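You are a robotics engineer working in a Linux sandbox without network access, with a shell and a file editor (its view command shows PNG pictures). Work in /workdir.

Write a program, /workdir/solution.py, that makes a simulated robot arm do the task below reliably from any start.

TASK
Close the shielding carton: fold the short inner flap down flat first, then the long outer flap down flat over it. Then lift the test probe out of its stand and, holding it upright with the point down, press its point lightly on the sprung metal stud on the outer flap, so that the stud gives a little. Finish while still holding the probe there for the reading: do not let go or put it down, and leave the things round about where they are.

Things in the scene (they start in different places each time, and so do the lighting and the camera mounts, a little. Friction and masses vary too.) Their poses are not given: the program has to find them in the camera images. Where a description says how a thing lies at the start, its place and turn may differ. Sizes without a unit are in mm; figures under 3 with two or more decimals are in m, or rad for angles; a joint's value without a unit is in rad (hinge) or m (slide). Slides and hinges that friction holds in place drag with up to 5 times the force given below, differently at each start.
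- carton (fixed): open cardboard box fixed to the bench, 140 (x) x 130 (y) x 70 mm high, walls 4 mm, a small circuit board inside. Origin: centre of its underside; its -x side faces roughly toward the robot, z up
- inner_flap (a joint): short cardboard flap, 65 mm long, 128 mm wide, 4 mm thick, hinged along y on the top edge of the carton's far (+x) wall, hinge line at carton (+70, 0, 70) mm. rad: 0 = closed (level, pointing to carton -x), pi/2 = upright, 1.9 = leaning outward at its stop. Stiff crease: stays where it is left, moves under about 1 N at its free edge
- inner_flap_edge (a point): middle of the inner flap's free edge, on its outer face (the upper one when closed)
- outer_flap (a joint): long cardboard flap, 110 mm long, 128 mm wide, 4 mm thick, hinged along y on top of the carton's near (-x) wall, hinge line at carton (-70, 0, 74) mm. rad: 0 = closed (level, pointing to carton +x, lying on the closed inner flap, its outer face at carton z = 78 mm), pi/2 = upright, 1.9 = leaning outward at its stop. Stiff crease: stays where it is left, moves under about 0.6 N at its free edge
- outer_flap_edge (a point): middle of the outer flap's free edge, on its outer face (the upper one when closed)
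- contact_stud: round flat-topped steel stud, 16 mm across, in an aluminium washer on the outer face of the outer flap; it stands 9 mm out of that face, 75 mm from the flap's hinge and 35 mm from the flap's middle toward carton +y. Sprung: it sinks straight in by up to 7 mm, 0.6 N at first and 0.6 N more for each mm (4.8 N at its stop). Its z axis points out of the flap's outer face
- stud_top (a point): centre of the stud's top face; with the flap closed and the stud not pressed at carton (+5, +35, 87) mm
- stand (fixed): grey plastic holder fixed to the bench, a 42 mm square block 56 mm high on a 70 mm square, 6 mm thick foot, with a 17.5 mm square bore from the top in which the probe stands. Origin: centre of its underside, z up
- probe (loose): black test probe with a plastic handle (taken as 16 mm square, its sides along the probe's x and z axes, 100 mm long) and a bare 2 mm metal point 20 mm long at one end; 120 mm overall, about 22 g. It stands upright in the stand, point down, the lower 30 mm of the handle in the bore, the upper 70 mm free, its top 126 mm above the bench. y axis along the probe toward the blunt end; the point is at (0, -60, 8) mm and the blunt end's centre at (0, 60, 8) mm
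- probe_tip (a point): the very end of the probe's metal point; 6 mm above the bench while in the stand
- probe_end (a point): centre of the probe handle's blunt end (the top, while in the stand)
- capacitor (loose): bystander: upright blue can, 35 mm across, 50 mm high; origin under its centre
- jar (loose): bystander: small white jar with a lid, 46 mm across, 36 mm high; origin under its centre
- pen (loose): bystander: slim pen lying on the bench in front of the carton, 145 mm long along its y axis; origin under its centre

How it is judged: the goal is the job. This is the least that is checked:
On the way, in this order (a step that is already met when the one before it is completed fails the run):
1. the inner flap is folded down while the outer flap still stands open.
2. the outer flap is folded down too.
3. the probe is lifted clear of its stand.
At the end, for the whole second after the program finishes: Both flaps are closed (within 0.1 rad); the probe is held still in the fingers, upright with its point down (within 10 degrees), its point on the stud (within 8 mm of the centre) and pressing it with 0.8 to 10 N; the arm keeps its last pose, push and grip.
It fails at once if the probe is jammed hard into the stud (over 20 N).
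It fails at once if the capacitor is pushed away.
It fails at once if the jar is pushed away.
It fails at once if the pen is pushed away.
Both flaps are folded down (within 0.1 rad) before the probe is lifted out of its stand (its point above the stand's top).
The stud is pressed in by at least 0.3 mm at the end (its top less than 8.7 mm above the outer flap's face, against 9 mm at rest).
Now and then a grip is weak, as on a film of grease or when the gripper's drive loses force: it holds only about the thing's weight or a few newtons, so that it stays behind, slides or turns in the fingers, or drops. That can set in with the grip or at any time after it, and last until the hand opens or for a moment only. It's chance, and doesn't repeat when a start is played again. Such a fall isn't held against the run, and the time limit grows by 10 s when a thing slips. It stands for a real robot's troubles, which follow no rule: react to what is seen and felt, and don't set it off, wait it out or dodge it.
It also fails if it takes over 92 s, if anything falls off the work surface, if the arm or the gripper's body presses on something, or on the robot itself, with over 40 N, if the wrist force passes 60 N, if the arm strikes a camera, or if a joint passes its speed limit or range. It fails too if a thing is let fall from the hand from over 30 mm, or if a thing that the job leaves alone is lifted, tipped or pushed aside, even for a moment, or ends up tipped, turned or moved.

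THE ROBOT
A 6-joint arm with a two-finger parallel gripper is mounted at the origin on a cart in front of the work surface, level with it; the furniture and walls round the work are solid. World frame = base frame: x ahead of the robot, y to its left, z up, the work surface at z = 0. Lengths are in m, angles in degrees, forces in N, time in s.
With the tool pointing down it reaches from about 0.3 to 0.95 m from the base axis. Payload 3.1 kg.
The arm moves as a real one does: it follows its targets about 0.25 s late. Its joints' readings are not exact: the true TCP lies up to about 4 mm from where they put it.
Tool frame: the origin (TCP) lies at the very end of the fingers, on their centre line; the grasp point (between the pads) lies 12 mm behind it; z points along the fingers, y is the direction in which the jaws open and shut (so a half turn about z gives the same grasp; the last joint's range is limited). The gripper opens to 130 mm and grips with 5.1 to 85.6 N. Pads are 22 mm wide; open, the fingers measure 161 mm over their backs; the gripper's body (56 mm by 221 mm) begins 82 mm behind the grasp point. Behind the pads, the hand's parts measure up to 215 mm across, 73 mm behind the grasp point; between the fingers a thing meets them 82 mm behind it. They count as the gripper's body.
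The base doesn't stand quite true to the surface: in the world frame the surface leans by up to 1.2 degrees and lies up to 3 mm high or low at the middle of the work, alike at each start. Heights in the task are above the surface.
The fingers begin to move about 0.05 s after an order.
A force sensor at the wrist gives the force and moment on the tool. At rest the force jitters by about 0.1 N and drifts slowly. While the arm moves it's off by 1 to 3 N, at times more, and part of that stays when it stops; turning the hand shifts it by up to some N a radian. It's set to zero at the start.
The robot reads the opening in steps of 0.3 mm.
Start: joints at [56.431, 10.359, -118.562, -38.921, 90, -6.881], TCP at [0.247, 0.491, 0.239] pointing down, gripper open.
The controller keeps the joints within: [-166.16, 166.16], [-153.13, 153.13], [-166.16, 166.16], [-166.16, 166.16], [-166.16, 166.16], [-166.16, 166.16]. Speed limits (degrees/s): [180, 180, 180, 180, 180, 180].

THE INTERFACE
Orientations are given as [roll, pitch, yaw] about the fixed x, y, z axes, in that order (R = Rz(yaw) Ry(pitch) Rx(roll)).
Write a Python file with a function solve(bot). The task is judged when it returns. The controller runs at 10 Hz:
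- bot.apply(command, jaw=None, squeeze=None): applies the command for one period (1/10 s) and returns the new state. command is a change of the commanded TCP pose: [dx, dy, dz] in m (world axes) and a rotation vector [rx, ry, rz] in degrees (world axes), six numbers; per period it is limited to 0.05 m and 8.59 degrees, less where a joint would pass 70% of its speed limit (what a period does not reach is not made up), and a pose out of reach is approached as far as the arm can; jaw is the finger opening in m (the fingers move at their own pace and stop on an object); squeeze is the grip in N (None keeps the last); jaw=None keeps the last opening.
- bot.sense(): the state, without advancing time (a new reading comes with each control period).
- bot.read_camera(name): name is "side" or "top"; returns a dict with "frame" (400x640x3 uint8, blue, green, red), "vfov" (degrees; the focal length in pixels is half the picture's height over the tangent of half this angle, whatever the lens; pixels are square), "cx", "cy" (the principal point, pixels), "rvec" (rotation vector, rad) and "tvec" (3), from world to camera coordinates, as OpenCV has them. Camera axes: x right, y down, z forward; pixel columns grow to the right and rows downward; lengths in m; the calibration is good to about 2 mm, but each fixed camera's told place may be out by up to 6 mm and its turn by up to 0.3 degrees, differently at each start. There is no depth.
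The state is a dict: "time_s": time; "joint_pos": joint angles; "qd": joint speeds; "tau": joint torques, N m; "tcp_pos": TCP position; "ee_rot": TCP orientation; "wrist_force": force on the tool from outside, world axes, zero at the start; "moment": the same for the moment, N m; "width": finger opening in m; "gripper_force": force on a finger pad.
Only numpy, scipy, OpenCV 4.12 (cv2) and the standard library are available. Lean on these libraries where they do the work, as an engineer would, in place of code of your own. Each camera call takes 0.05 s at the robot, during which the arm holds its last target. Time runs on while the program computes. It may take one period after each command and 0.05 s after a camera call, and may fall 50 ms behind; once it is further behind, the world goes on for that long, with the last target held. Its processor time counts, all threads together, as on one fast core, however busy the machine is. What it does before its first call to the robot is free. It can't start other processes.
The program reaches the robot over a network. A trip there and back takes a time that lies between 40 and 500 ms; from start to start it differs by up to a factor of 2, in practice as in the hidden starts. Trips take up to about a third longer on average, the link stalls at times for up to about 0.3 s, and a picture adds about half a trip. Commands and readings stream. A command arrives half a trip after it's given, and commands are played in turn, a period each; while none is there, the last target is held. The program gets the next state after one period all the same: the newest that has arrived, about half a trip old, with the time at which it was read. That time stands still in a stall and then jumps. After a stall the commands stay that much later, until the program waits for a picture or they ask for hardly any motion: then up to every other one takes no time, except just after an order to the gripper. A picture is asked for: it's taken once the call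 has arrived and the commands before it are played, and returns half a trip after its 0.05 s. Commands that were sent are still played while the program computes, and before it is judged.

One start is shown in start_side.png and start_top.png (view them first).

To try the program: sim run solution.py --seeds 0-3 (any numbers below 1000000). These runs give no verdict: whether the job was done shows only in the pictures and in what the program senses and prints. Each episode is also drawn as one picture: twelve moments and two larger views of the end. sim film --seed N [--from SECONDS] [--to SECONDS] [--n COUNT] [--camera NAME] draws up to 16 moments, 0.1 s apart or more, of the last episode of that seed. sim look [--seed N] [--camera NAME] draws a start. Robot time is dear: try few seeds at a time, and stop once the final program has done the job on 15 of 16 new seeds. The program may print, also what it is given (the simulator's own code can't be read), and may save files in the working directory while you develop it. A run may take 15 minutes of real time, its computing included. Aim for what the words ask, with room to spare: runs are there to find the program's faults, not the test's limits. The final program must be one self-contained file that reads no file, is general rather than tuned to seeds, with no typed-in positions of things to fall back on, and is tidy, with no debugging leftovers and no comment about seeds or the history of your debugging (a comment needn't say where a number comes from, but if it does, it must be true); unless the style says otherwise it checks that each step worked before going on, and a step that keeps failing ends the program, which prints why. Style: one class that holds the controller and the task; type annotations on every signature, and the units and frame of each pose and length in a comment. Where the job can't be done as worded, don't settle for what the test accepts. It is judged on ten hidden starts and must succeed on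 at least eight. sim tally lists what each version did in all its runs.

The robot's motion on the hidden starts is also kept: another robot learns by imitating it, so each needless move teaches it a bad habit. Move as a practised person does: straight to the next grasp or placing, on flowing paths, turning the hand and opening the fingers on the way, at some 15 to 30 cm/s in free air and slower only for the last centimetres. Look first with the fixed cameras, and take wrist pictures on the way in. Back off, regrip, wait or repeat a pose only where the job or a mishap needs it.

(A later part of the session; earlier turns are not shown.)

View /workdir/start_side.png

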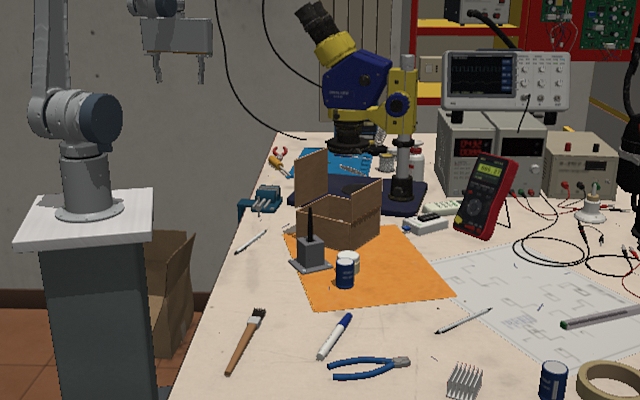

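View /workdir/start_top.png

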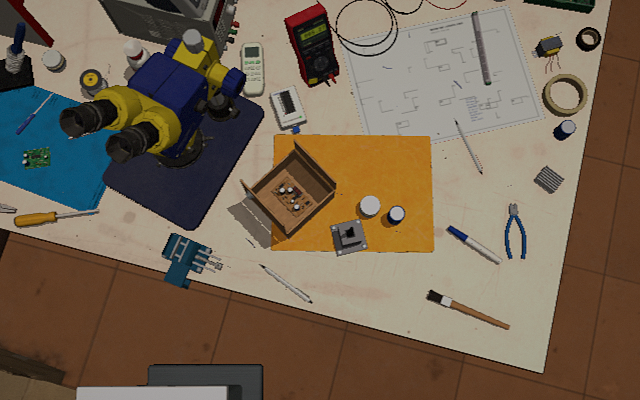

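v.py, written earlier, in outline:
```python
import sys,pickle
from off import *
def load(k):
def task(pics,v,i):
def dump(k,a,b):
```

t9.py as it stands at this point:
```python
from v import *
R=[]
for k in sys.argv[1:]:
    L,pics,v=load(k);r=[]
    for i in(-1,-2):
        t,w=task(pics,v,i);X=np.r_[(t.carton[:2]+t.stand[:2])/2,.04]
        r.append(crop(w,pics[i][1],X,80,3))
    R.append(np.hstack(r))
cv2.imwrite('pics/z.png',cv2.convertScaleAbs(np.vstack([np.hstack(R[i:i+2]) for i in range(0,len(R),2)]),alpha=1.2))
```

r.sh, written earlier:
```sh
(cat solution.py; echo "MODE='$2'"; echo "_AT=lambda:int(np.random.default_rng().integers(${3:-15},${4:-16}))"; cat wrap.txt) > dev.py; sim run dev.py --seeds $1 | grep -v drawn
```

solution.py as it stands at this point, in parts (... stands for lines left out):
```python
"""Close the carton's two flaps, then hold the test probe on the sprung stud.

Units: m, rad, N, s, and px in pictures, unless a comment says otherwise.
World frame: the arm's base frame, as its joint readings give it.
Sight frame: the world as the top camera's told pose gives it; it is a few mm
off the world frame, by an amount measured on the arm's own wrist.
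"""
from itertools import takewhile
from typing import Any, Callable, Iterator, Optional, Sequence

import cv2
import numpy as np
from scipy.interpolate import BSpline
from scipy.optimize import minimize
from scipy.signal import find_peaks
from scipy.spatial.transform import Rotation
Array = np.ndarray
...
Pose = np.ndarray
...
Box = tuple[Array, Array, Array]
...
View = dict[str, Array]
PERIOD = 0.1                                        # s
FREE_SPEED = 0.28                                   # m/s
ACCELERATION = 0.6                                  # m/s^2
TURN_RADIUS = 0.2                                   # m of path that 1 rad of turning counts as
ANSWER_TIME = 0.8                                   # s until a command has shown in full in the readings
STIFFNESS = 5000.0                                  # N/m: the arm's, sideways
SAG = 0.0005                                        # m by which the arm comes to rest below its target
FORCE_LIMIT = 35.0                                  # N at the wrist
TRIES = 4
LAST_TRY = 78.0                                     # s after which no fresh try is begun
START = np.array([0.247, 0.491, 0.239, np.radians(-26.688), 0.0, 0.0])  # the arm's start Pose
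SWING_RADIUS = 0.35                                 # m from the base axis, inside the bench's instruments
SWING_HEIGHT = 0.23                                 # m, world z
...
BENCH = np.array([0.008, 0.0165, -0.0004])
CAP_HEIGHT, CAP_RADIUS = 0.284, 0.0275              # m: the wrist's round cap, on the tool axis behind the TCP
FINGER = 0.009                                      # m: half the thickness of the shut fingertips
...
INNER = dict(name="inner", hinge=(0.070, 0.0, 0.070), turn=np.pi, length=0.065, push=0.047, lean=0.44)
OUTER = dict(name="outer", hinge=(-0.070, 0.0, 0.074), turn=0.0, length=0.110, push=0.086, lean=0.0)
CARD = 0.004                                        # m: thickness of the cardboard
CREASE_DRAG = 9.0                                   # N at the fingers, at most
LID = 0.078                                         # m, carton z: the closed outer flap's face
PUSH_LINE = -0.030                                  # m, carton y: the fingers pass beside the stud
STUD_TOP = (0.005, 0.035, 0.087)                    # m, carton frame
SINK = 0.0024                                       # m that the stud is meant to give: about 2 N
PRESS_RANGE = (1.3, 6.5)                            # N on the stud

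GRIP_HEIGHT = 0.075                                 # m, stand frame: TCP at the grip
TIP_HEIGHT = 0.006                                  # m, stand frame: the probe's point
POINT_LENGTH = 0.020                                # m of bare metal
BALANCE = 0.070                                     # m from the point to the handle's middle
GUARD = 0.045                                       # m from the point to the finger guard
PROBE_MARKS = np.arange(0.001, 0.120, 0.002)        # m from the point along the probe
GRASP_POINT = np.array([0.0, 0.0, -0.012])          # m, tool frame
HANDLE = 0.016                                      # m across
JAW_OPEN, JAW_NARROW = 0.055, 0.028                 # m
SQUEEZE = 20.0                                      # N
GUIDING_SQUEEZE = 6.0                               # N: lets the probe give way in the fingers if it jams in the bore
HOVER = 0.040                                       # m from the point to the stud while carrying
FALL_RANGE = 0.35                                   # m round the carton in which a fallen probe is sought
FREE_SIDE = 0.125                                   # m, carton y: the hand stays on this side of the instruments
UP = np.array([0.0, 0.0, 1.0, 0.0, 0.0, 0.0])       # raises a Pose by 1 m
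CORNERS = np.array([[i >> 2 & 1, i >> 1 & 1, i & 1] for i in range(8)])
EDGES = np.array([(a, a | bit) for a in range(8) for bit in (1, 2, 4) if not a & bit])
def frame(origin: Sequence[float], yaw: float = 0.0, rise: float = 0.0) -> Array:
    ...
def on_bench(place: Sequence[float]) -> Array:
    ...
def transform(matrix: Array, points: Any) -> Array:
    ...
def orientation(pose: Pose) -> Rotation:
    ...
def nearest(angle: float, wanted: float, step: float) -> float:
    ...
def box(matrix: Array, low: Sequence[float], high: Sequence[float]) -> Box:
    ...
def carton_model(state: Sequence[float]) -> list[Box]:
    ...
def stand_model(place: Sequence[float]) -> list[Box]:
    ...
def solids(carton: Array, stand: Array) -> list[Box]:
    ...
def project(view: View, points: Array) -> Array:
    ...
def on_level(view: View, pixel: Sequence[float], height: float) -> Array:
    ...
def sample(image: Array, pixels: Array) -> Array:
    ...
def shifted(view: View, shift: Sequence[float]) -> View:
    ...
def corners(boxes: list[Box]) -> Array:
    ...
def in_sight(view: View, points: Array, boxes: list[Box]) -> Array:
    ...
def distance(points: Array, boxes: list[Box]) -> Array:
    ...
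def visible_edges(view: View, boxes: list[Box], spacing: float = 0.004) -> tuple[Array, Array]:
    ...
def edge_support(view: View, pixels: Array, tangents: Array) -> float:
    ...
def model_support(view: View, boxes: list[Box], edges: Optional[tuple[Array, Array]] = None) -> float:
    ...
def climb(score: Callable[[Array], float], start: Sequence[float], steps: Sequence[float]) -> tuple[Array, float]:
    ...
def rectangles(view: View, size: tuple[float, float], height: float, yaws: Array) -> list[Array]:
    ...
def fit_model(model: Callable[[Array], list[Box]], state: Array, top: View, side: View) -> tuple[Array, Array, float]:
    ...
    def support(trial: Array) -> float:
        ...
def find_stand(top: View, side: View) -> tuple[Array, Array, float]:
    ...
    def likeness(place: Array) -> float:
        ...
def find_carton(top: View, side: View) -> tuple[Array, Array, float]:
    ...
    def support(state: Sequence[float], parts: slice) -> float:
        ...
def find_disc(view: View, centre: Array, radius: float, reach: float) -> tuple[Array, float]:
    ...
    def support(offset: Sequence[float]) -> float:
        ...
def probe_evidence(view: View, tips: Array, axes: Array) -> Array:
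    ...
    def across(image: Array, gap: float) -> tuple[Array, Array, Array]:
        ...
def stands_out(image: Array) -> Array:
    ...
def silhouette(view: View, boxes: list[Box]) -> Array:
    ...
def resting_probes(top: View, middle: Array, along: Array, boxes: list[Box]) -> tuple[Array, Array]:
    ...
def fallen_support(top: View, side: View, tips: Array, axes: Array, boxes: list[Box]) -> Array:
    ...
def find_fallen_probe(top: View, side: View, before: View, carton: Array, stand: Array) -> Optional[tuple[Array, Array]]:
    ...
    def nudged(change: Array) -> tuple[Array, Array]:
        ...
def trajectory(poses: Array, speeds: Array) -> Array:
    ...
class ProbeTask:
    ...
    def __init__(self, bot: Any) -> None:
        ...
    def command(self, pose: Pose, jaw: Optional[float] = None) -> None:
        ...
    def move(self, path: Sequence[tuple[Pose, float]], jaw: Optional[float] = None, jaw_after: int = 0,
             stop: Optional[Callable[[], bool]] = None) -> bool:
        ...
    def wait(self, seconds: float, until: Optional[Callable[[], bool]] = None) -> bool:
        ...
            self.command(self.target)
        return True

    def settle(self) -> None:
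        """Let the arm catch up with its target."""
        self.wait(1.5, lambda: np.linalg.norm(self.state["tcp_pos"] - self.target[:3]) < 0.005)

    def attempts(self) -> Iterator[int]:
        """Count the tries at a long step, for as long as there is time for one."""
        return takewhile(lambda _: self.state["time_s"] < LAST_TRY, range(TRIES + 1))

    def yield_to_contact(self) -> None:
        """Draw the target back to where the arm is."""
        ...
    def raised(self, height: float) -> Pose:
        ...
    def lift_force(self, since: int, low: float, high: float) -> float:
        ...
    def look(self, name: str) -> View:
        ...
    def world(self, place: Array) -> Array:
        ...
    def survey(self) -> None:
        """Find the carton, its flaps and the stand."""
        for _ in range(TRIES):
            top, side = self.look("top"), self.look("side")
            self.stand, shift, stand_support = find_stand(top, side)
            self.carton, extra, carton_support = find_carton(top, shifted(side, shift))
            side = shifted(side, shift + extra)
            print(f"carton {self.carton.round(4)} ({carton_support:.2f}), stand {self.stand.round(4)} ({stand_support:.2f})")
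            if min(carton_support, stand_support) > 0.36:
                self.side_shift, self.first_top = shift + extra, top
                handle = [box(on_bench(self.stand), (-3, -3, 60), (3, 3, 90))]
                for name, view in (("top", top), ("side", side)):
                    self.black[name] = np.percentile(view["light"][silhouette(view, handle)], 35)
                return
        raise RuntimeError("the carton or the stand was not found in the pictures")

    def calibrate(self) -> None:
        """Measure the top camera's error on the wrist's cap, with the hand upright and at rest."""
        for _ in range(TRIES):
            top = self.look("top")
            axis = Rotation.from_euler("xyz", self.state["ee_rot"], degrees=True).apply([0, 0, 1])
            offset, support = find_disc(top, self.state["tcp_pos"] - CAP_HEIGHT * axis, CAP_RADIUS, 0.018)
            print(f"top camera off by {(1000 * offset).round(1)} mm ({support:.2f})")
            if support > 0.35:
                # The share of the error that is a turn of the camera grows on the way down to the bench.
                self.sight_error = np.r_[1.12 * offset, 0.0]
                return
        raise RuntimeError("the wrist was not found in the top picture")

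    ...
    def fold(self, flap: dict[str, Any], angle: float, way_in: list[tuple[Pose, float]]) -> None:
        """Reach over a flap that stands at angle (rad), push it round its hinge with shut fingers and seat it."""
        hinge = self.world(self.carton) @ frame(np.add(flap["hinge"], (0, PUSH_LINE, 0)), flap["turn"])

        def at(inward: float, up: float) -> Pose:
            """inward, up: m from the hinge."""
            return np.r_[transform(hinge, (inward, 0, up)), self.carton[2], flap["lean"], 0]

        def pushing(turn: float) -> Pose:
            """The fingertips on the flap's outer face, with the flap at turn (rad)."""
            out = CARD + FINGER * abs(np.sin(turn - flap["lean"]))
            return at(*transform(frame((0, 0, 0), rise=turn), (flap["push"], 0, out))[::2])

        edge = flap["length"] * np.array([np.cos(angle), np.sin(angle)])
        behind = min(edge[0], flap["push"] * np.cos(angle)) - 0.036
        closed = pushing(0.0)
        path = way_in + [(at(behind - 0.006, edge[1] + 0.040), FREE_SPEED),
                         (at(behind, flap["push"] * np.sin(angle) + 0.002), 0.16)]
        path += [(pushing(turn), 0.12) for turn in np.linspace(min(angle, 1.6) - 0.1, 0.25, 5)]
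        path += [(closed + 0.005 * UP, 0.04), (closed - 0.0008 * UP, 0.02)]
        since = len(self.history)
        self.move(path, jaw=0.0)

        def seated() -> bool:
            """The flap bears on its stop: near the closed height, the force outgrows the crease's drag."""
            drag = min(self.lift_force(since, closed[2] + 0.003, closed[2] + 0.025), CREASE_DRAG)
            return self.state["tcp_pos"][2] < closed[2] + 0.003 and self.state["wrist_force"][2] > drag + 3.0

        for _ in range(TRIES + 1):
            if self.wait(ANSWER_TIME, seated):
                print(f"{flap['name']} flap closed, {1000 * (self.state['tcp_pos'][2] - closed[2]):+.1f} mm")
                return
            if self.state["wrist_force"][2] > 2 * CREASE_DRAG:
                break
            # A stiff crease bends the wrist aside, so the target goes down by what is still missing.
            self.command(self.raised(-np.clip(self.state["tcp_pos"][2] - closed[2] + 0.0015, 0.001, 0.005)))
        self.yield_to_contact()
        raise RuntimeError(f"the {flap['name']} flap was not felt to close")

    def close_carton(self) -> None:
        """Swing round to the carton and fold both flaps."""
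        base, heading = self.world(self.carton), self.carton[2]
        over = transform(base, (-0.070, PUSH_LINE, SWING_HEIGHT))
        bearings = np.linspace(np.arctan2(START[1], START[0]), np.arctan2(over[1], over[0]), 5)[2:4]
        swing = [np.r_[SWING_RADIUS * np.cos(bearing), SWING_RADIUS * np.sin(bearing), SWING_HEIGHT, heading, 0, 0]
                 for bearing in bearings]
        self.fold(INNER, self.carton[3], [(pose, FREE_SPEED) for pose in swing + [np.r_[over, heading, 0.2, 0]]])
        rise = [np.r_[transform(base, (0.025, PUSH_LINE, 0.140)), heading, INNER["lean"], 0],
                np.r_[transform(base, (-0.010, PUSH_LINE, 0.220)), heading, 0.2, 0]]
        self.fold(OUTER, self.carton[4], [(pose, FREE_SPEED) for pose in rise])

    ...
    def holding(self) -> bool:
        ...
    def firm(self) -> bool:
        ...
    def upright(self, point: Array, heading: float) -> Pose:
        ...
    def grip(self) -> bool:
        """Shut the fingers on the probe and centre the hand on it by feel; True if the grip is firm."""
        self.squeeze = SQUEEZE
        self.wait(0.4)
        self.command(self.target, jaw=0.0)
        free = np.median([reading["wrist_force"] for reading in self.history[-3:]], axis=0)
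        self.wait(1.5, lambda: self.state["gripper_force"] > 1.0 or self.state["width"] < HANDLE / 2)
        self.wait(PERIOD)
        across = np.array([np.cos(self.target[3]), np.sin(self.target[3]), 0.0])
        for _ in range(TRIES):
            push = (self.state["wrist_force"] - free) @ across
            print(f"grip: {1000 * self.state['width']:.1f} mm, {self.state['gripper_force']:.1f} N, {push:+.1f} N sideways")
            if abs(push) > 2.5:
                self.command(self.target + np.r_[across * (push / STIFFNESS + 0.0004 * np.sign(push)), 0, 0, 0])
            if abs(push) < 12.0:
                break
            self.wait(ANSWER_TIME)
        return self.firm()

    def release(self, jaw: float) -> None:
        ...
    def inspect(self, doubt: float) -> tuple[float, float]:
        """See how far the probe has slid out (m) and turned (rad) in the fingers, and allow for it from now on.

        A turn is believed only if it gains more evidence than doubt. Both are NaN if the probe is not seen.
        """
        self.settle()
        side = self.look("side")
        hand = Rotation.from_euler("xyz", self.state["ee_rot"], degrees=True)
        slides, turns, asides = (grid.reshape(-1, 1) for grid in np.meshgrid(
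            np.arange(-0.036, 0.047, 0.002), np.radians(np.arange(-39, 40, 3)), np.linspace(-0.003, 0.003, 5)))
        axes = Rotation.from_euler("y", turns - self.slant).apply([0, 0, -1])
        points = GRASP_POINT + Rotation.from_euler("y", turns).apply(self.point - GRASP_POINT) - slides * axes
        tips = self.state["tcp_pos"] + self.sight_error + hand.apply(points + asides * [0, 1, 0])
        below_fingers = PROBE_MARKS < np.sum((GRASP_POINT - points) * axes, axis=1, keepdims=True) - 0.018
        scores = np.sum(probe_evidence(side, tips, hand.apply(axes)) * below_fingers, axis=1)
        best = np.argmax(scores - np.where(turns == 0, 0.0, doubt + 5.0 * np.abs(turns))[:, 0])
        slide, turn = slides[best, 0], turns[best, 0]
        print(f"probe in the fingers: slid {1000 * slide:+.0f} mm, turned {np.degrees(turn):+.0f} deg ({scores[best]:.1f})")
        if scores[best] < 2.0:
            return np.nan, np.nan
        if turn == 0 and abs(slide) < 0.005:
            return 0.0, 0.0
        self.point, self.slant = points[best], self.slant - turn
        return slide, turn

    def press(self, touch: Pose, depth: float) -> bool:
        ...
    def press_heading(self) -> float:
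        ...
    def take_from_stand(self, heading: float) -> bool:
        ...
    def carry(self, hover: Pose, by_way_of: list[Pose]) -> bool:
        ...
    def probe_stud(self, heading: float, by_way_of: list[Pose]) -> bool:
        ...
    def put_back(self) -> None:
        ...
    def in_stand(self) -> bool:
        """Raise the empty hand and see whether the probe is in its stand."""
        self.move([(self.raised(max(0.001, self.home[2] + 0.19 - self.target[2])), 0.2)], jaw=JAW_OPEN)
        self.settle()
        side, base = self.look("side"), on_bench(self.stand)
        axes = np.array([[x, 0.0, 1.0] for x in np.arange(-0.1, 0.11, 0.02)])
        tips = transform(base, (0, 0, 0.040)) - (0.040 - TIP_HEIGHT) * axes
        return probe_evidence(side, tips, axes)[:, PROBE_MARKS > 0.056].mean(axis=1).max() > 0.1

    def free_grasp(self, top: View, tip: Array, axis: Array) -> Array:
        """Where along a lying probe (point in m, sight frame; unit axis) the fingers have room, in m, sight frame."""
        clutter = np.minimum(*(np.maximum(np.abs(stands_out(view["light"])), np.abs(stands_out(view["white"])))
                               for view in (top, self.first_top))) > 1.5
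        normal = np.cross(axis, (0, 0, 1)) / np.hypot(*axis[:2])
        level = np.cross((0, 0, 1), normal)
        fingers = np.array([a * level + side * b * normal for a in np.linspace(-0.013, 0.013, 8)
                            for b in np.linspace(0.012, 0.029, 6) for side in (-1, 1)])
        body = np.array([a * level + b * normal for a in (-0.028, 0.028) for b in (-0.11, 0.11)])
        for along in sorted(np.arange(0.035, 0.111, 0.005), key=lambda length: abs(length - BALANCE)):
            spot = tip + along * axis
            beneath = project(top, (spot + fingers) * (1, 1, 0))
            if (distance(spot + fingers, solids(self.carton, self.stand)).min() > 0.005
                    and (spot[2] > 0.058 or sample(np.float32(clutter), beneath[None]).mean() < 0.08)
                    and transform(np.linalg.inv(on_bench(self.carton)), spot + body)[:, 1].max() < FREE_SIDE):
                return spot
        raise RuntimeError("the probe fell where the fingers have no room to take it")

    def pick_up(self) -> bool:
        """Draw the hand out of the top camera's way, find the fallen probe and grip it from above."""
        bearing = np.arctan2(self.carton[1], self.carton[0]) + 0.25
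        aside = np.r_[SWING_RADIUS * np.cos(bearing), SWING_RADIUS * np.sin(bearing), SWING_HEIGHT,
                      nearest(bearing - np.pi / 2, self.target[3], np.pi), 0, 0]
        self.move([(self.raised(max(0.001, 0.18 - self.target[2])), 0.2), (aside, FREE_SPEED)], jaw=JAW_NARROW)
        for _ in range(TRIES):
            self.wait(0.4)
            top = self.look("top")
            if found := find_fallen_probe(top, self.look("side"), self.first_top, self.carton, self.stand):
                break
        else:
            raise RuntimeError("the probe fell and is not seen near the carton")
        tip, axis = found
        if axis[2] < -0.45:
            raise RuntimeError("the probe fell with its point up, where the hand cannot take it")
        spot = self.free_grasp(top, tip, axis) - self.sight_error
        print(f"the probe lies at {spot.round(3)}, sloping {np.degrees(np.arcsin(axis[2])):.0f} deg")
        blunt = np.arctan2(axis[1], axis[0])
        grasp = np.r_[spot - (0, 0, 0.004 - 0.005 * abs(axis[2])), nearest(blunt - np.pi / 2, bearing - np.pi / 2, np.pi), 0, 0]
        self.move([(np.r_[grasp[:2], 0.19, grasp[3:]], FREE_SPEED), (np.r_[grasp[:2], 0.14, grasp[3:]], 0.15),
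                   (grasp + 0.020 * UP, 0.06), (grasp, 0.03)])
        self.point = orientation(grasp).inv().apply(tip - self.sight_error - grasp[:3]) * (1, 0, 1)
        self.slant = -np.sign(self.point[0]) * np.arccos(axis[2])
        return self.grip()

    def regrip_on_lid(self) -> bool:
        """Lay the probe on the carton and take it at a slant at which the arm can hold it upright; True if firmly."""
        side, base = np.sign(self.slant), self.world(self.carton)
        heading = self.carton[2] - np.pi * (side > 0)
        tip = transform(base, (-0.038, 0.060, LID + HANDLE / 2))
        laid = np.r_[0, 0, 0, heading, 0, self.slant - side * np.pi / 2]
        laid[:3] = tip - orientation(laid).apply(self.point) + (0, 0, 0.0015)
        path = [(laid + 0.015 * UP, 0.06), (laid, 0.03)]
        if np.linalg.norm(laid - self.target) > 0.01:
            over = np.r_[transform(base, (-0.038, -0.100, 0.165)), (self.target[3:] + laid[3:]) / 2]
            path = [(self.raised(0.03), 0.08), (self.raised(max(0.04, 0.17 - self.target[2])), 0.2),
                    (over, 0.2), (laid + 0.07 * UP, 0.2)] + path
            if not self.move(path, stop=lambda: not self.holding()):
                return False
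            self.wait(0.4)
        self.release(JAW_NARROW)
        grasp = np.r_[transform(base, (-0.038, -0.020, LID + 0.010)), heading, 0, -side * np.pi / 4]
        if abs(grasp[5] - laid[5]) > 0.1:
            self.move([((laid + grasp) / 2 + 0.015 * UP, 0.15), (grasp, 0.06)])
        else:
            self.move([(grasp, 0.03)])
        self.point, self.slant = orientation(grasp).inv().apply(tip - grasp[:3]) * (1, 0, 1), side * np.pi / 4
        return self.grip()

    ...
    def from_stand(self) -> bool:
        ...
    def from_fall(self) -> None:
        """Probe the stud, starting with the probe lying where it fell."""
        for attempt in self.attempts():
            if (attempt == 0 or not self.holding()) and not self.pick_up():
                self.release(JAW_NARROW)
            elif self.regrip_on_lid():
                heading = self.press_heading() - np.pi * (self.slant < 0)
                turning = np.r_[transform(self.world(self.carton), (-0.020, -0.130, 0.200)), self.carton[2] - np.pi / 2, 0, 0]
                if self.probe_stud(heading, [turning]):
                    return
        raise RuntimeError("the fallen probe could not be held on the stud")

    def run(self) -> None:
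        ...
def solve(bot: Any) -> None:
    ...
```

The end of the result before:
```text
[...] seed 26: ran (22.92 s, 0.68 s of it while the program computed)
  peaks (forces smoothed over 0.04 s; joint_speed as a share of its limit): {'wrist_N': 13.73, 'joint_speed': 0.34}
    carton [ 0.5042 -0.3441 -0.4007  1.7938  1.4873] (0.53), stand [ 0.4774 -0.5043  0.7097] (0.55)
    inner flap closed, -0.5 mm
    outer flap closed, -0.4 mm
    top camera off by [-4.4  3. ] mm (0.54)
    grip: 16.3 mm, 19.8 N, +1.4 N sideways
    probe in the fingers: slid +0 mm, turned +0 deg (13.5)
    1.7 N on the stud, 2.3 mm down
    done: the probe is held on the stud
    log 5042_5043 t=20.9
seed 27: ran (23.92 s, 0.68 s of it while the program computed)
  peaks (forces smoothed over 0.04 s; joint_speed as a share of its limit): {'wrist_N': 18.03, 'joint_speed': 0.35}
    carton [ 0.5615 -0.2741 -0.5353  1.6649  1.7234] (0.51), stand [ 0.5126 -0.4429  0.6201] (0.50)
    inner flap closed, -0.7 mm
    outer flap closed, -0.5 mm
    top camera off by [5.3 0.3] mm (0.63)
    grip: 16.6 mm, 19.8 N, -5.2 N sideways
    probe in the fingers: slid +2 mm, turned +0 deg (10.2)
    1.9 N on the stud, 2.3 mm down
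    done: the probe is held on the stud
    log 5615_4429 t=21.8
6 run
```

```bash
cd /workdir; cat > t19.py <<'E'
from v import *
for k in sys.argv[1:]:
    L,pics,v=load(k);B=np.linalg.inv(on_bench(v['carton'][:3]-v['sight_error']))
    F_=np.array([np.linalg.norm(l[2]['wrist_force']) for l in L]);i=F_.argmax()
    on=np.array([l[2]['gripper_force']>.3 and l[2]['width']<.003 for l in L]);e=np.flatnonzero(np.diff(on.astype(int)))+1
    print(k,'peak %.0f at %.1f'%(F_[i],L[i][2]['time_s']),(transform(B,L[i][2]['tcp_pos'])*1e3).round(),'contacts',[(round(L[j][2]['time_s'],1),*(transform(B,L[j][2]['tcp_pos'])[::2]*1e3).round().astype(int).tolist()) for j in e])
E
python3 t19.py 5219_4806 5219_4776 5068_4872 4892_5118 5042_5043 5615_4429; python3 -c "
from v import *
dump('5219_4806',15.3,23.6)" | awk 'NR%2==0'; python3 -c "
from v import *
dump('4892_5118',6.9,8.7)"
```

```text
5219_4806 peak 17 at 17.1 [  -5. -155.   80.] contacts [(6.8, 85, 119), (9.0, 25, 78), (10.7, -85, 164), (13.7, 17, 82)]
5219_4776 peak 11 at 15.3 [  29. -153.   77.] contacts [(6.3, 91, 118), (8.2, 23, 81), (9.8, -65, 162), (10.6, 3, 120), (11.3, 20, 78), (12.3, 20, 79)]
5068_4872 peak 9 at 12.4 [  9. -22.  78.] contacts [(6.4, 75, 119), (8.2, 13, 79), (10.1, -92, 162), (12.7, 9, 78)]
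4892_5118 peak 27 at 12.5 [ 14. -31.  77.] contacts [(6.5, 72, 117), (8.1, 17, 80), (10.1, -74, 162), (12.6, 14, 78)]
5042_5043 peak 14 at 8.6 [ 22. -28.  77.] contacts [(6.2, 97, 120), (8.8, 16, 81), (10.6, -73, 161), (13.1, 10, 79)]
5615_4429 peak 18 at 13.3 [ 21. -26.  77.] contacts [(6.3, 85, 117), (8.8, 25, 82), (10.5, -99, 166), (13.5, 21, 78)]
15.44 [ 447.5 -479.    70.3] [ 448.3 -478.1   74.3] [-0.2 -0.4 -0.3] 55.1 0.0 0.0
15.67 [ 447.5 -479.    70.3] [ 447.8 -478.6   70.9] [-0.2 -0.   0.1] 55.1 0.0 
15.85 [ 447.5 -479.    70.3] [ 447.6 -478.6   70.2] [ 0.1 -0.1  0.2] 22.4 0.0 
16.05 [ 447.5 -479.    70.3] [ 448.1 -479.    70.5] [ 3.2 -2.3 -0.2] 16.3 19.9 
16.27 [ 448.5 -479.6   73.2] [ 448.  -479.1   70.5] [ 2.8 -1.9  0.8] 16.3 19.9 
16.47 [ 448.5 -479.6   83.4] [ 447.7 -478.9   70. ] [ 1.6 -1.3  0. ] 16.9 2.5 
16.66 [ 448.5 -479.6   78.8] [ 447.1 -478.1   69.1] [ 4.2 -2.  -0.1] 18.3 2.4 
16.85 [ 448.5 -479.6   73.4] [ 447.1 -477.4   72.7] [  9.8  -6.1 -12. ] 17.7 5.7 
17.07 [ 448.5 -479.6   71.5] [ 447.2 -477.4   75.1] [ 10.1  -5.9 -12. ] 17.5 5.7 
17.27 [ 448.5 -479.6   71.5] [ 447.6 -478.3   74.8] [2.2 0.6 1.1] 16.9 5.9 
17.47 [ 448.5 -479.6   71.5] [ 448.7 -479.7   73.6] [-0.4  3.9  8. ] 16.3 6.0 0.055
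17.62 [ 448.5 -479.6   71.5] [ 449.  -480.1   73.5] [-0.6  5.  10.3] 16.6 6.0 
17.84 [ 448.5 -479.6   71.5] [ 447.2 -480.1   71.2] [-0.7 -0.4  0.1] 46.0 0.0 
18.07 [ 448.5 -479.6   70.3] [ 448.1 -479.3   70.9] [-0.4 -0.1 -0.1] 54.8 0.0 
18.23 [ 448.5 -479.6   70.3] [ 448.2 -479.4   70.9] [-0.4 -0.2  0. ] 55.1 0.0 
18.46 [ 448.5 -479.6   70.3] [ 448.5 -479.2   70.6] [-0.2 -0.1  0.2] 55.1 0.0 
18.65 [ 448.5 -479.6   70.3] [ 448.5 -479.1   70. ] [-0.1  0.  -0. ] 55.1 0.0 
18.87 [ 448.5 -479.6   70.3] [ 448.5 -479.1   69.8] [-0.1  0.  -0.2] 44.9 0.0 
19.07 [ 448.5 -479.6   70.3] [ 448.6 -479.1   69.8] [-0.1 -0.  -0.1] 16.3 20.0 
19.24 [ 448.5 -479.6   73.2] [ 448.6 -479.1   69.8] [-0.2  0.1  0.1] 16.3 20.0 
19.46 [ 448.5 -479.6   83.4] [ 448.6 -479.1   69.8] [-0.1 -0.1  0.2] 16.3 20.0 
19.67 [ 448.5 -479.6   95. ] [ 448.6 -479.1   69.8] [-0.   0.1 -0. ] 16.3 10.3 
19.87 [ 448.5 -479.6   90. ] [ 448.6 -478.1   74.5] [ 4.6 -2.5 -1.8] 16.3 20.0 
20.07 [ 448.5 -479.6   84.3] [ 448.4 -478.3   85.3] [ 1.6 -0.8 -0.9] 16.6 6.0 
20.27 [ 448.5 -479.6   78.6] [ 448.4 -478.6   90. ] [-0.3  0.  -0. ] 16.6 6.0 
20.47 [ 448.5 -479.6   72.9] [ 448.7 -479.1   89. ] [-0.5  0.3  0.1] 16.6 6.0 
20.66 [ 448.5 -479.6   70.8] [ 449.2 -479.6   83.9] [-0.8  1.7  0.7] 16.3 6.0 
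20.86 [ 448.5 -479.6   70.8] [ 449.1 -479.5   77.6] [ 0.   0.7 -0.2] 16.3 6.0 
21.06 [ 448.5 -479.6   70.8] [ 448.8 -479.2   72.5] [-0.1  0.1 -0.4] 16.3 6.0 0.055
21.25 [ 448.5 -479.6   70.8] [ 449.1 -479.5   71.7] [-1.5  1.6  5.4] 16.3 6.0 
21.45 [ 448.5 -479.6   70.8] [ 448.6 -479.1   70.4] [-0.2 -0.1  0.3] 39.6 0.0 
21.66 [ 448.5 -479.6   70.8] [ 448.5 -479.1   70.2] [-0.1 -0.1  0. ] 54.8 0.0 
21.86 [ 448.5 -479.6   70.3] [ 448.5 -479.2   70.2] [-0.2 -0.   0.3] 55.1 0.0 
22.07 [ 448.5 -479.6   70.3] [ 448.5 -479.2   70.2] [-0.   0.1  0.3] 55.1 0.0 
22.22 [ 448.5 -479.6   70.3] [ 448.5 -479.2   70.2] [-0.3 -0.2 -0.1] 55.1 0.0 0.0
22.46 [ 448.5 -479.6   70.3] [ 448.5 -479.2   69.9] [-0.1  0.2  0.1] 55.1 0.0 
22.67 [ 448.5 -479.6   70.3] [ 448.4 -479.1   69.7] [-0.2 -0.  -0.2] 27.1 0.0 
22.87 [ 448.5 -479.6   70.3] [ 448.5 -479.1   69.7] [-0.3  0.  -0.2] 16.3 19.9 
23.07 [ 448.5 -479.6   78.2] [ 448.5 -479.1   69.7] [-0.3  0.1 -0.2] 16.3 19.9 
23.27 [ 448.5 -479.6   88.9] [ 448.5 -479.1   69.8] [-0.2 -0.1 -0.2] 16.3 19.9 
23.46 [ 448.5 -479.6  101.8] [ 448.5 -478.7   70.6] [ 2.7 -1.5 -1.3] 16.3 20.0 
6.98 [ 498.6 -395.9   74.1] [ 506.7 -397.9   86.3] [ 4.  -1.3  2.6] 0.6 1.7 
7.08 [ 498.6 -395.9   74.1] [ 503.3 -396.7   82.2] [ 3.  -0.9  2.3] 0.6 1.6 
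7.19 [ 498.6 -395.9   74.1] [ 501.1 -396.2   79.2] [ 3.2 -0.1  3. ] 0.6 1.5 
7.22 [ 498.6 -395.9   74.1] [ 500.7 -396.1   78.4] [ 3.6 -0.3  3.4] 0.6 1.5 
7.22 [ 498.6 -395.9   74.1] [ 500.7 -396.1   78.4] [ 3.6 -0.3  3.4] 0.6 1.5 
7.49 [ 498.6 -395.9   74.1] [ 499.  -395.8   74.9] [2.1 0.8 5.9] 0.6 2.5 
7.58 [ 498.6 -396.    77.1] [ 499.1 -395.9   74.8] [2.  1.  6.7] 0.6 3.3 0.0
7.68 [ 498.7 -396.2   85.8] [ 499.1 -395.9   74.8] [1.7 1.1 7.2] 0.6 3.4 
7.78 [ 498.3 -396.4  100.2] [ 499.1 -395.9   74.7] [2.1 0.8 7.6] 0.6 3.5 
7.88 [ 496.8 -396.1  120.3] [ 499.1 -395.9   74.7] [1.9 0.8 7.5] 0.6 3.5 
7.97 [ 493.  -395.1  145.2] [ 499.  -395.8   74.8] [ 4.6 -1.   4.5] 0.6 2.4 
8.08 [ 486.2 -392.8  169.8] [ 495.7 -393.9   76.9] [-0.6  0.3 -1.3] 0.6 0.0 
8.18 [ 477.  -389.4  189.4] [ 495.8 -394.7   87.4] [-0.3 -0.2 -0.8] 0.6 0.0 
8.28 [ 464.9 -384.8  203.6] [ 496.2 -395.4  102.4] [ 0.9 -0.3  0.2] 0.6 0.0 
8.28 [ 449.4 -378.7  213.1] [ 496.1 -395.4  103.9] [ 0.6 -0.3  0.2] 0.6 0.0 
8.28 [ 430.  -370.9  218.2] [ 496.1 -395.4  103.9] [ 0.6 -0.3  0.2] 0.6 0.0 
8.55 [ 409.5 -362.5  218.6] [ 487.3 -393.9  161.9] [-0.9  0.4  0.9] 0.6 0.0 
8.68 [ 394.3 -356.3  215.1] [ 481.7 -391.9  179.7] [-0.6 -0.   1.7] 0.6 0.0
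```

```bash
cd /workdir; python3 -c "
from v import *
dump('4892_5118',11.1,12.6)"; python3 - <<'E'
s=open('solution.py').read()
def rep(a,b):
    global s
    assert a in s,a
    s=s.replace(a,b)
rep("SINK = 0.0024","SINK = 0.0027")
rep("            if self.wait(ANSWER_TIME, seated):\n","            self.wait(ANSWER_TIME, seated)\n            self.wait(ANSWER_TIME, lambda: seated() or self.at_rest())\n            if seated():\n")
rep('''    def attempts(''','''    def at_rest(self) -> bool:
        """The TCP has hardly moved over the last three periods."""
        earlier = self.history[-4]
        elapsed = self.state["time_s"] - earlier["time_s"]
        return np.linalg.norm(self.state["tcp_pos"] - earlier["tcp_pos"]) < 0.005 * elapsed

    def attempts(''')
rep('''        over = transform(base, (-0.070''','''        # Way points: m, carton frame. The hand passes over the outer flap in both directions.
        over = transform(base, (-0.070''')
rep('''        tip = transform(base, (-0.038, 0.060''','''        # Places: m, carton frame. The probe is laid along y on the outer flap, between its hinge and the stud.
        tip = transform(base, (-0.038, 0.060''')
rep('''                turning = np.r_[transform(self.world(self.carton), (-0.020, -0.130, 0.200)), self.carton[2] - np.pi / 2, 0, 0]
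                if self.probe_stud(heading, [turning]):''','''                # The hand swings the probe upright beside the carton (m, carton frame), away from the instruments.
                beside = transform(self.world(self.carton), (-0.020, -0.130, 0.200))
                if self.probe_stud(heading, [np.r_[beside, self.carton[2] - np.pi / 2, 0, 0]]):''')
rep('''        blunt = np.arctan2(axis[1], axis[0])
        grasp = np.r_[spot - (0, 0, 0.004 - 0.005 * abs(axis[2])), nearest(blunt - np.pi / 2, bearing - np.pi / 2, np.pi), 0, 0]
''','''        heading = nearest(np.arctan2(axis[1], axis[0]) - np.pi / 2, bearing - np.pi / 2, np.pi)
        beyond = 0.004 - 0.005 * abs(axis[2])       # m that the fingertips reach below the probe's axis
        grasp = np.r_[spot - (0, 0, beyond), heading, 0, 0]
''')
rep('''        fingers = np.array([a * level''','''        # Offsets from the grip (m, sight frame) of the ground that the open fingers and the hand's body cover.
        fingers = np.array([a * level''')
rep('''        edge = flap["length"] *''','''        # The free edge and the stroke's start: m from the hinge, inward and up.
        edge = flap["length"] *''')
rep('''        slides, turns, asides = (grid''','''        # Trials, tool frame: slide along the probe (m), turn about the jaw axis (rad), error along that axis (m).
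        slides, turns, asides = (grid''')
rep('''        axes = np.array([[x, 0.0, 1.0]''','''        # Trial probes (m, sight frame), leaning a little either way in the bore.
        axes = np.array([[x, 0.0, 1.0]''')
rep('''            print(f"carton {self.carton.round(4)} ({carton_support:.2f}), stand {self.stand.round(4)} ({stand_support:.2f})")
            if min(carton_support, stand_support) > 0.36:
''','''            if min(carton_support, stand_support) > 0.36:
                print(f"carton at {self.carton[:3].round(3)}, stand at {self.stand.round(3)}")
''')
rep('''            print(f"top camera off by {(1000 * offset).round(1)} mm ({support:.2f})")
''','')
rep('''print(f"{flap['name']} flap closed, {1000 * (self.state['tcp_pos'][2] - closed[2]):+.1f} mm")''','''print(f"{flap['name']} flap closed")''')
rep('''            print(f"grip: {1000 * self.state['width']:.1f} mm, {self.state['gripper_force']:.1f} N, {push:+.1f} N sideways")
''','')
rep(''' deg ({scores[best]:.1f})")
        if scores[best] < 2.0:
            return np.nan, np.nan
''',''' deg")
''')
rep('''        slide, turn = slides[best, 0], turns[best, 0]
''','''        if scores[best] < 2.0:
            return np.nan, np.nan
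        slide, turn = slides[best, 0], turns[best, 0]
''')
rep('''Sight frame: the world as the top camera's told pose gives it; it is a few mm
off the world frame, by an amount measured on the arm's own wrist.
''','''Sight frame: the world as the top camera's told pose gives it; it is a few mm
off the world frame, by an amount measured on the arm's own wrist.
Carton and stand frame: origin at the centre of the thing's underside, z up.
Tool frame: origin at the fingers' ends (TCP), z along them, y along the jaw axis.
A length added to a Pose, or a bare height in one, is in m along world z.
''')
open('solution.py','w').write(s)
w=open('wrap.txt').read()
w=w.replace("    try: t.run()","""    if MODE=='askew':
        o=t.inspect;c=[]
        def f(doubt):
            r=o(doubt);c.append(1);return (0.,.2) if len(c)==1 else r
        t.inspect=f
    try: t.run()""")
open('wrap.txt','w').write(w)
E
awk 'length>125{print FILENAME":"FNR": "length}' solution.py; sed -n 1,85p solution.py;  bash r.sh 28 askew;  bash r.sh 29-30 drop 14 18
```

```text
11.18 [ 492.1 -393.3   74.3] [ 490.1 -391.9   85.1] [-1.7  0.2  1.8] 0.6 0.9 
11.26 [ 492.1 -393.3   74.3] [ 491.1 -392.2   81.5] [-1.8  0.6  1.6] 0.6 0.9 
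11.34 [ 492.1 -393.3   74.3] [ 491.8 -392.4   78.5] [-1.9  0.6  1.8] 0.6 0.9 
11.48 [ 492.1 -393.3   74.3] [ 492.5 -392.6   75.8] [-1.8  0.4  2. ] 0.6 1.0 
11.59 [ 492.1 -393.3   74.3] [ 492.8 -392.6   74.9] [-1.9  0.9  2.6] 0.6 1.1 
11.68 [ 492.1 -393.3   72.9] [ 492.8 -392.7   74.8] [-5.   2.9  6.4] 0.6 3.0  top
12.17 [ 492.1 -393.3   75.7] [ 493.  -392.8   74.5] [-14.   10.   17.8] 0.6 8.7 
12.29 [ 492.  -393.6   83.8] [ 493.  -392.8   74.5] [-15.4  11.   19.2] 0.6 9.4 
12.38 [ 491.6 -395.1   97.2] [ 493.  -392.8   74.5] [-15.8  11.   19.4] 0.6 9.6 
12.49 [ 490.5 -399.4  115. ] [ 493.  -392.8   74.5] [-15.6  11.3  19.5] 0.6 9.6 
12.58 [ 488.5 -407.1  130.9] [ 493.2 -392.8   75.1] [ 0.2 -0.8  0. ] 0.6 0.0 0.055
"""Close the carton's two flaps, then hold the test probe on the sprung stud.

Units: m, rad, N, s, and px in pictures, unless a comment says otherwise.
World frame: the arm's base frame, as its joint readings give it.
Sight frame: the world as the top camera's told pose gives it; it is a few mm
off the world frame, by an amount measured on the arm's own wrist.
Carton and stand frame: origin at the centre of the thing's underside, z up.
Tool frame: origin at the fingers' ends (TCP), z along them, y along the jaw axis.
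A length added to a Pose, or a bare height in one, is in m along world z.
"""
from itertools import takewhile
from typing import Any, Callable, Iterator, Optional, Sequence

import cv2
import numpy as np
from scipy.interpolate import BSpline
from scipy.optimize import minimize
from scipy.signal import find_peaks
from scipy.spatial.transform import Rotation

Array = np.ndarray
# Hand pose, world frame: TCP x, y, z (m); heading of the jaw axis, lean of the wrist
# toward that heading, and tilt about the jaw axis (rad).
Pose = np.ndarray
# A box: its 4x4 frame, and its low and high corners in that frame (m).
Box = tuple[Array, Array, Array]
# A picture: the square root of its colours ("image"), of their largest ("light") and smallest ("white"),
# the probe's own level of "light" ("black"), its edge "tensor", its 3x4 projection "P",
# and the camera centre "eye" (m, sight frame).
View = dict[str, Array]

PERIOD = 0.1                                        # s
FREE_SPEED = 0.28                                   # m/s
ACCELERATION = 0.6                                  # m/s^2
TURN_RADIUS = 0.2                                   # m of path that 1 rad of turning counts as
ANSWER_TIME = 0.8                                   # s until a command has shown in full in the readings
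STIFFNESS = 5000.0                                  # N/m: the arm's, sideways
SAG = 0.0005                                        # m by which the arm comes to rest below its target
FORCE_LIMIT = 35.0                                  # N at the wrist
TRIES = 4
LAST_TRY = 78.0                                     # s after which no fresh try is begun

START = np.array([0.247, 0.491, 0.239, np.radians(-26.688), 0.0, 0.0])  # the arm's start Pose
SWING_RADIUS = 0.35                                 # m from the base axis, inside the bench's instruments
SWING_HEIGHT = 0.23                                 # m, world z
# The bench's lean, measured by touch: world z = BENCH @ (x, y, 1), m.
BENCH = np.array([0.008, 0.0165, -0.0004])
CAP_HEIGHT, CAP_RADIUS = 0.284, 0.0275              # m: the wrist's round cap, on the tool axis behind the TCP
FINGER = 0.009                                      # m: half the thickness of the shut fingertips

# Flaps. hinge: m, carton frame; turn: heading of the closed flap in the carton frame, rad;
# length, and push (from the hinge to where the fingers bear): m; lean: of the hand, rad.
INNER = dict(name="inner", hinge=(0.070, 0.0, 0.070), turn=np.pi, length=0.065, push=0.047, lean=0.44)
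OUTER = dict(name="outer", hinge=(-0.070, 0.0, 0.074), turn=0.0, length=0.110, push=0.086, lean=0.0)
CARD = 0.004                                        # m: thickness of the cardboard
CREASE_DRAG = 9.0                                   # N at the fingers, at most
LID = 0.078                                         # m, carton z: the closed outer flap's face
PUSH_LINE = -0.030                                  # m, carton y: the fingers pass beside the stud
STUD_TOP = (0.005, 0.035, 0.087)                    # m, carton frame
SINK = 0.0027                                       # m that the stud is meant to give: about 2 N
PRESS_RANGE = (1.3, 6.5)                            # N on the stud

GRIP_HEIGHT = 0.075                                 # m, stand frame: TCP at the grip
TIP_HEIGHT = 0.006                                  # m, stand frame: the probe's point
POINT_LENGTH = 0.020                                # m of bare metal
BALANCE = 0.070                                     # m from the point to the handle's middle
GUARD = 0.045                                       # m from the point to the finger guard
PROBE_MARKS = np.arange(0.001, 0.120, 0.002)        # m from the point along the probe
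GRASP_POINT = np.array([0.0, 0.0, -0.012])          # m, tool frame
HANDLE = 0.016                                      # m across
JAW_OPEN, JAW_NARROW = 0.055, 0.028                 # m
SQUEEZE = 20.0                                      # N
GUIDING_SQUEEZE = 6.0                               # N: lets the probe give way in the fingers if it jams in the bore
HOVER = 0.040                                       # m from the point to the stud while carrying
FALL_RANGE = 0.35                                   # m round the carton in which a fallen probe is sought
FREE_SIDE = 0.125                                   # m, carton y: the hand stays on this side of the instruments

UP = np.array([0.0, 0.0, 1.0, 0.0, 0.0, 0.0])       # raises a Pose by 1 m
CORNERS = np.array([[i >> 2 & 1, i >> 1 & 1, i & 1] for i in range(8)])
EDGES = np.array([(a, a | bit) for a in range(8) for bit in (1, 2, 4) if not a & bit])


def frame(origin: Sequence[float], yaw: float = 0.0, rise: float = 0.0) -> Array:
    """4x4 frame at origin (m), turned by yaw about z, its x axis raised by rise (rad)."""
    cy, sy, cr, sr = np.cos(yaw), np.sin(yaw), np.cos(rise), np.sin(rise)
seed 28: stopped at 34.68 s: the program stopped with an error, or used up its computing time (34.68 s, 0.74 s of it while the program computed)
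  peaks (forces smoothed over 0.04 s; joint_speed as a share of its limit): {'wrist_N': 14.57, 'joint_speed': 0.3}
  printed:
    Traceback (most recent call last):
      File "/workdir/dev.py", line 918, in solve
        _pk.dump((b.L,b.pics,{a:v for a,v in vars(t).items() if a not in('bot','first_top','history')}),open('/workdir/log/r_%s.pkl'%k,'wb'))
        ~~~~~~~~^^^^^^^^^^^^^^^^^^^^^^^^^^^^^^^^^^^^^^^^^^^^^^^^^^^^^^^^^^^^^^^^^^^^^^^^^^^^^^^^^^^^^^^^^^^^^^^^^^^^^^^^^^^^^^^^^^^^^^^^^^^^^
    AttributeError: Can't get local object 'solve.<locals>.f'
    carton at [ 0.52  -0.222 -0.599], stand at [ 0.422 -0.355  1.137]
    inner flap closed
    outer flap closed
    probe in the fingers: slid +0 mm, turned +0 deg
    probe in the fingers: slid +0 mm, turned +0 deg
    the grip did not hold: taking the probe afresh
    probe in the fingers: slid +0 mm, turned +0 deg
    1.5 N on the stud, 2.6 mm down
    done: the probe is held on the stud
    log 5201_3549 t=33.7
1 run
seed 29: ran (26.6 s, 1.89 s of it while the program computed)
  peaks (forces smoothed over 0.04 s; joint_speed as a share of its limit): {'wrist_N': 10.31, 'joint_speed': 0.32}
  printed:
    carton at [ 0.514 -0.265 -0.641], stand at [ 0.411 -0.4    0.633]
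    inner flap closed
    outer flap closed
    EMULATED DROP 15
    the probe has fallen
    stopped: the probe fell and is not seen near the carton
    log 5143_3996 t=24.6
seed 30: ran (21.99 s, 0.66 s of it while the program computed)
  peaks (forces smoothed over 0.04 s; joint_speed as a share of its limit): {'wrist_N': 59.35, 'joint_speed': 0.34}
  printed:
    carton at [ 0.528 -0.31  -0.589], stand at [ 0.473 -0.456  0.464]
    inner flap closed
    outer flap closed
    EMULATED DROP 14
    stopped: the hand ran into something
    log 5283_4564 t=20.0
2 run
```

```bash
cd /workdir; python3 t9.py 5143_3996 5283_4564; cp pics/z.png pics/z2.png; python3 -c "
from v import *
dump('5283_4564',18.6,21)
L,pics,v=load('5283_4564');r=[]
for i in(3,-2):
    t,w=task(pics,v,i);r.append(crop(w,pics[i][1],np.r_[t.stand[:2],.09],60,4))
L,pics,v=load('5143_3996');t,w=task(pics,v,3);r.append(crop(w,pics[3][1],np.r_[t.stand[:2],.09],60,4));r.append(cv2.resize(pics[-1][1]['frame'][0:400,100:500],(480,480)))
cv2.imwrite('pics/z.png',np.vstack([cv2.imread('pics/z2.png'),np.hstack(r)]))"
```

View /workdir/pics/z.png

```text
18.66 [ 496.7 -411.9  188.4] [ 504.7 -392.4  196.8] [1.1 0.4 0.1] 55.1 0.0 
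18.77 [ 490.2 -426.2  180.9] [ 504.2 -393.7  197.2] [ 1.1  0.6 -0.2] 55.1 0.0 
18.88 [ 483.5 -441.   170.2] [ 502.7 -396.8  196.5] [ 0.9  0.6 -0.1] 55.1 0.0 0.055
18.98 [ 479.3 -450.   158.6] [ 500.3 -403.1  193.3] [1.7 0.5 0.4] 55.1 0.0 
19.08 [ 477.5 -454.1  146.4] [ 495.8 -413.7  187.2] [ 0.7  1.2 -0.4] 55.1 0.0 
19.14 [ 477.4 -454.4  131.8] [ 492.7 -420.7  182.9] [ 1.   0.8 -0.7] 55.1 0.0 
19.27 [ 477.4 -454.4  115.6] [ 485.7 -436.4  170.4] [ 1.5  0.2 -0.8] 55.1 0.0 
19.37 [ 477.4 -454.4  102.2] [ 482.  -446.3  161.7] [ 0.8 -0.2  1.1] 55.1 0.0 
19.48 [ 477.4 -454.4   90.8] [ 478.6 -453.2  148.4] [1.2 0.2 1. ] 55.1 0.0 
19.57 [ 477.4 -454.4   81.1] [ 479.7 -457.7  139.2] [-0.7  2.8 21.6] 55.1 9.3 
19.68 [ 477.4 -454.4   73.6] [ 485.1 -464.9  133.3] [ 1.8 -1.  32.2] 55.1 16.2 
19.76 [ 477.4 -454.4   70.9] [ 487.4 -468.6  129.3] [-0.9  2.1 43.5] 55.1 19.1 
19.86 [ 484.  -463.7  109.3] [ 489.9 -474.   125.2] [-0.9 -3.3 59.7] 55.1 24.6 
19.97 [ 489.9 -474.   125.2] [ 478.1 -457.    88.6] [ -5.4   7.2 -16. ] 55.1 0.0  side top
```

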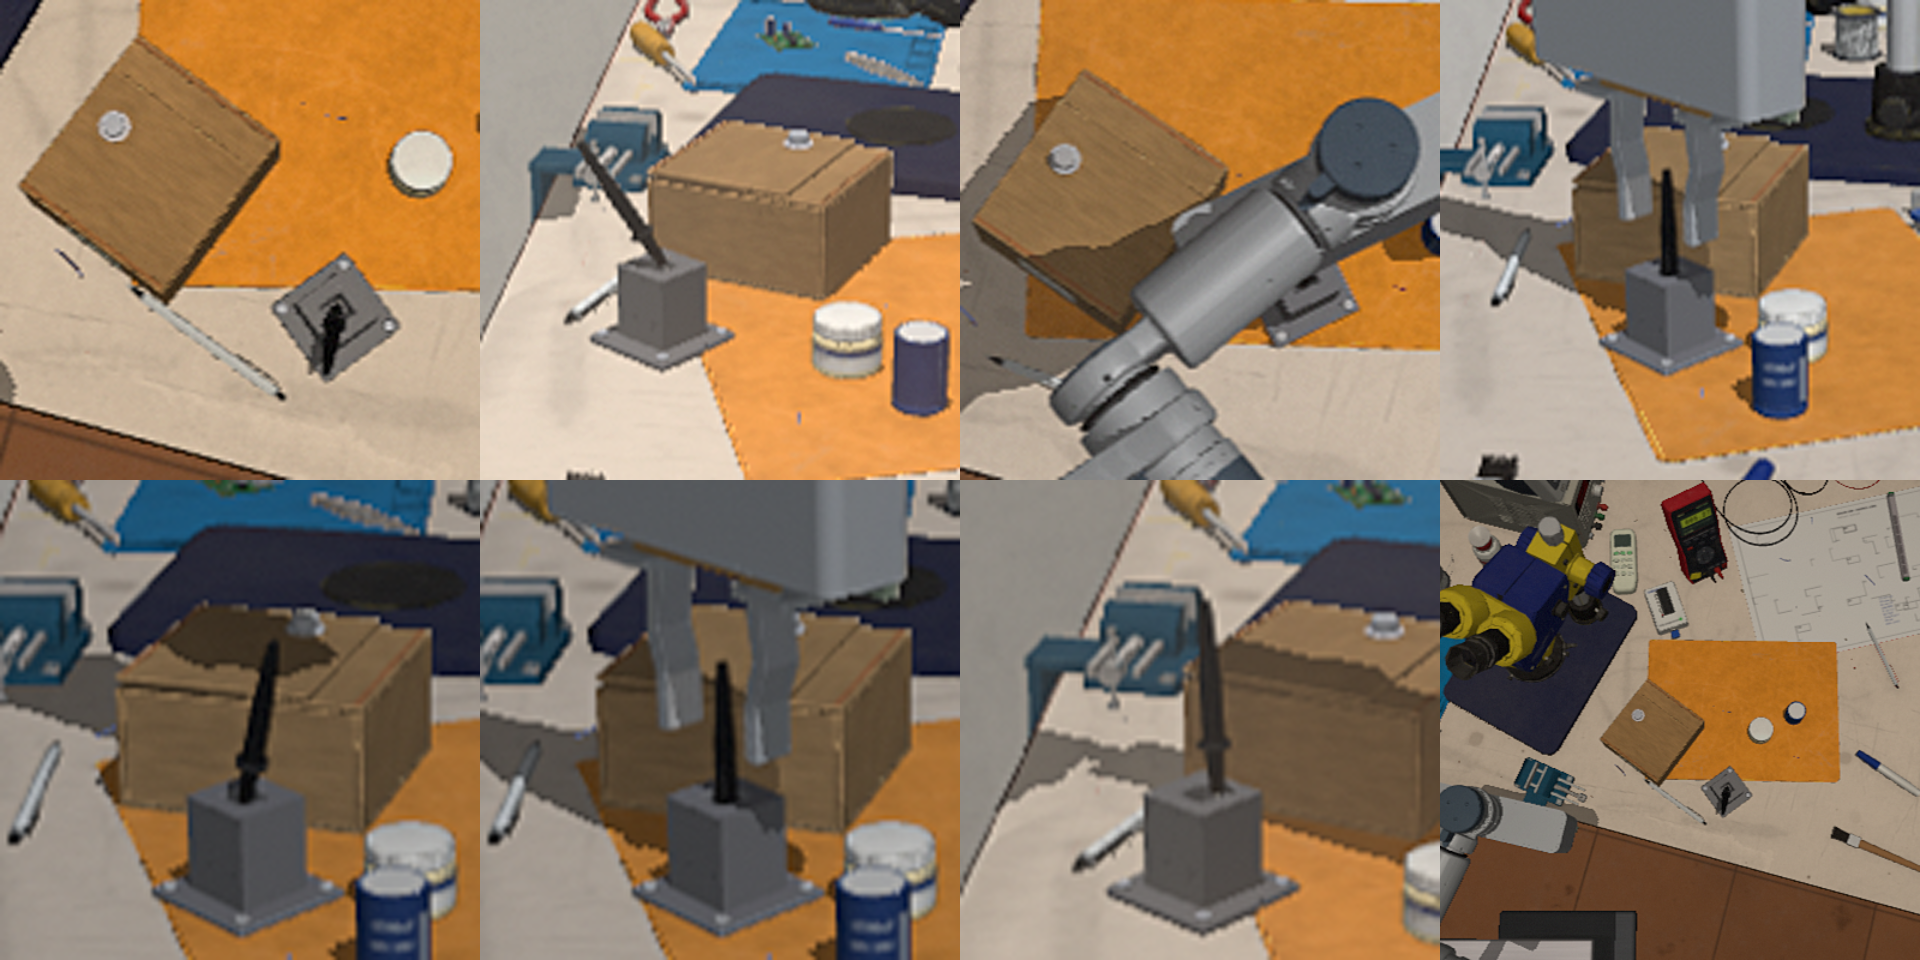

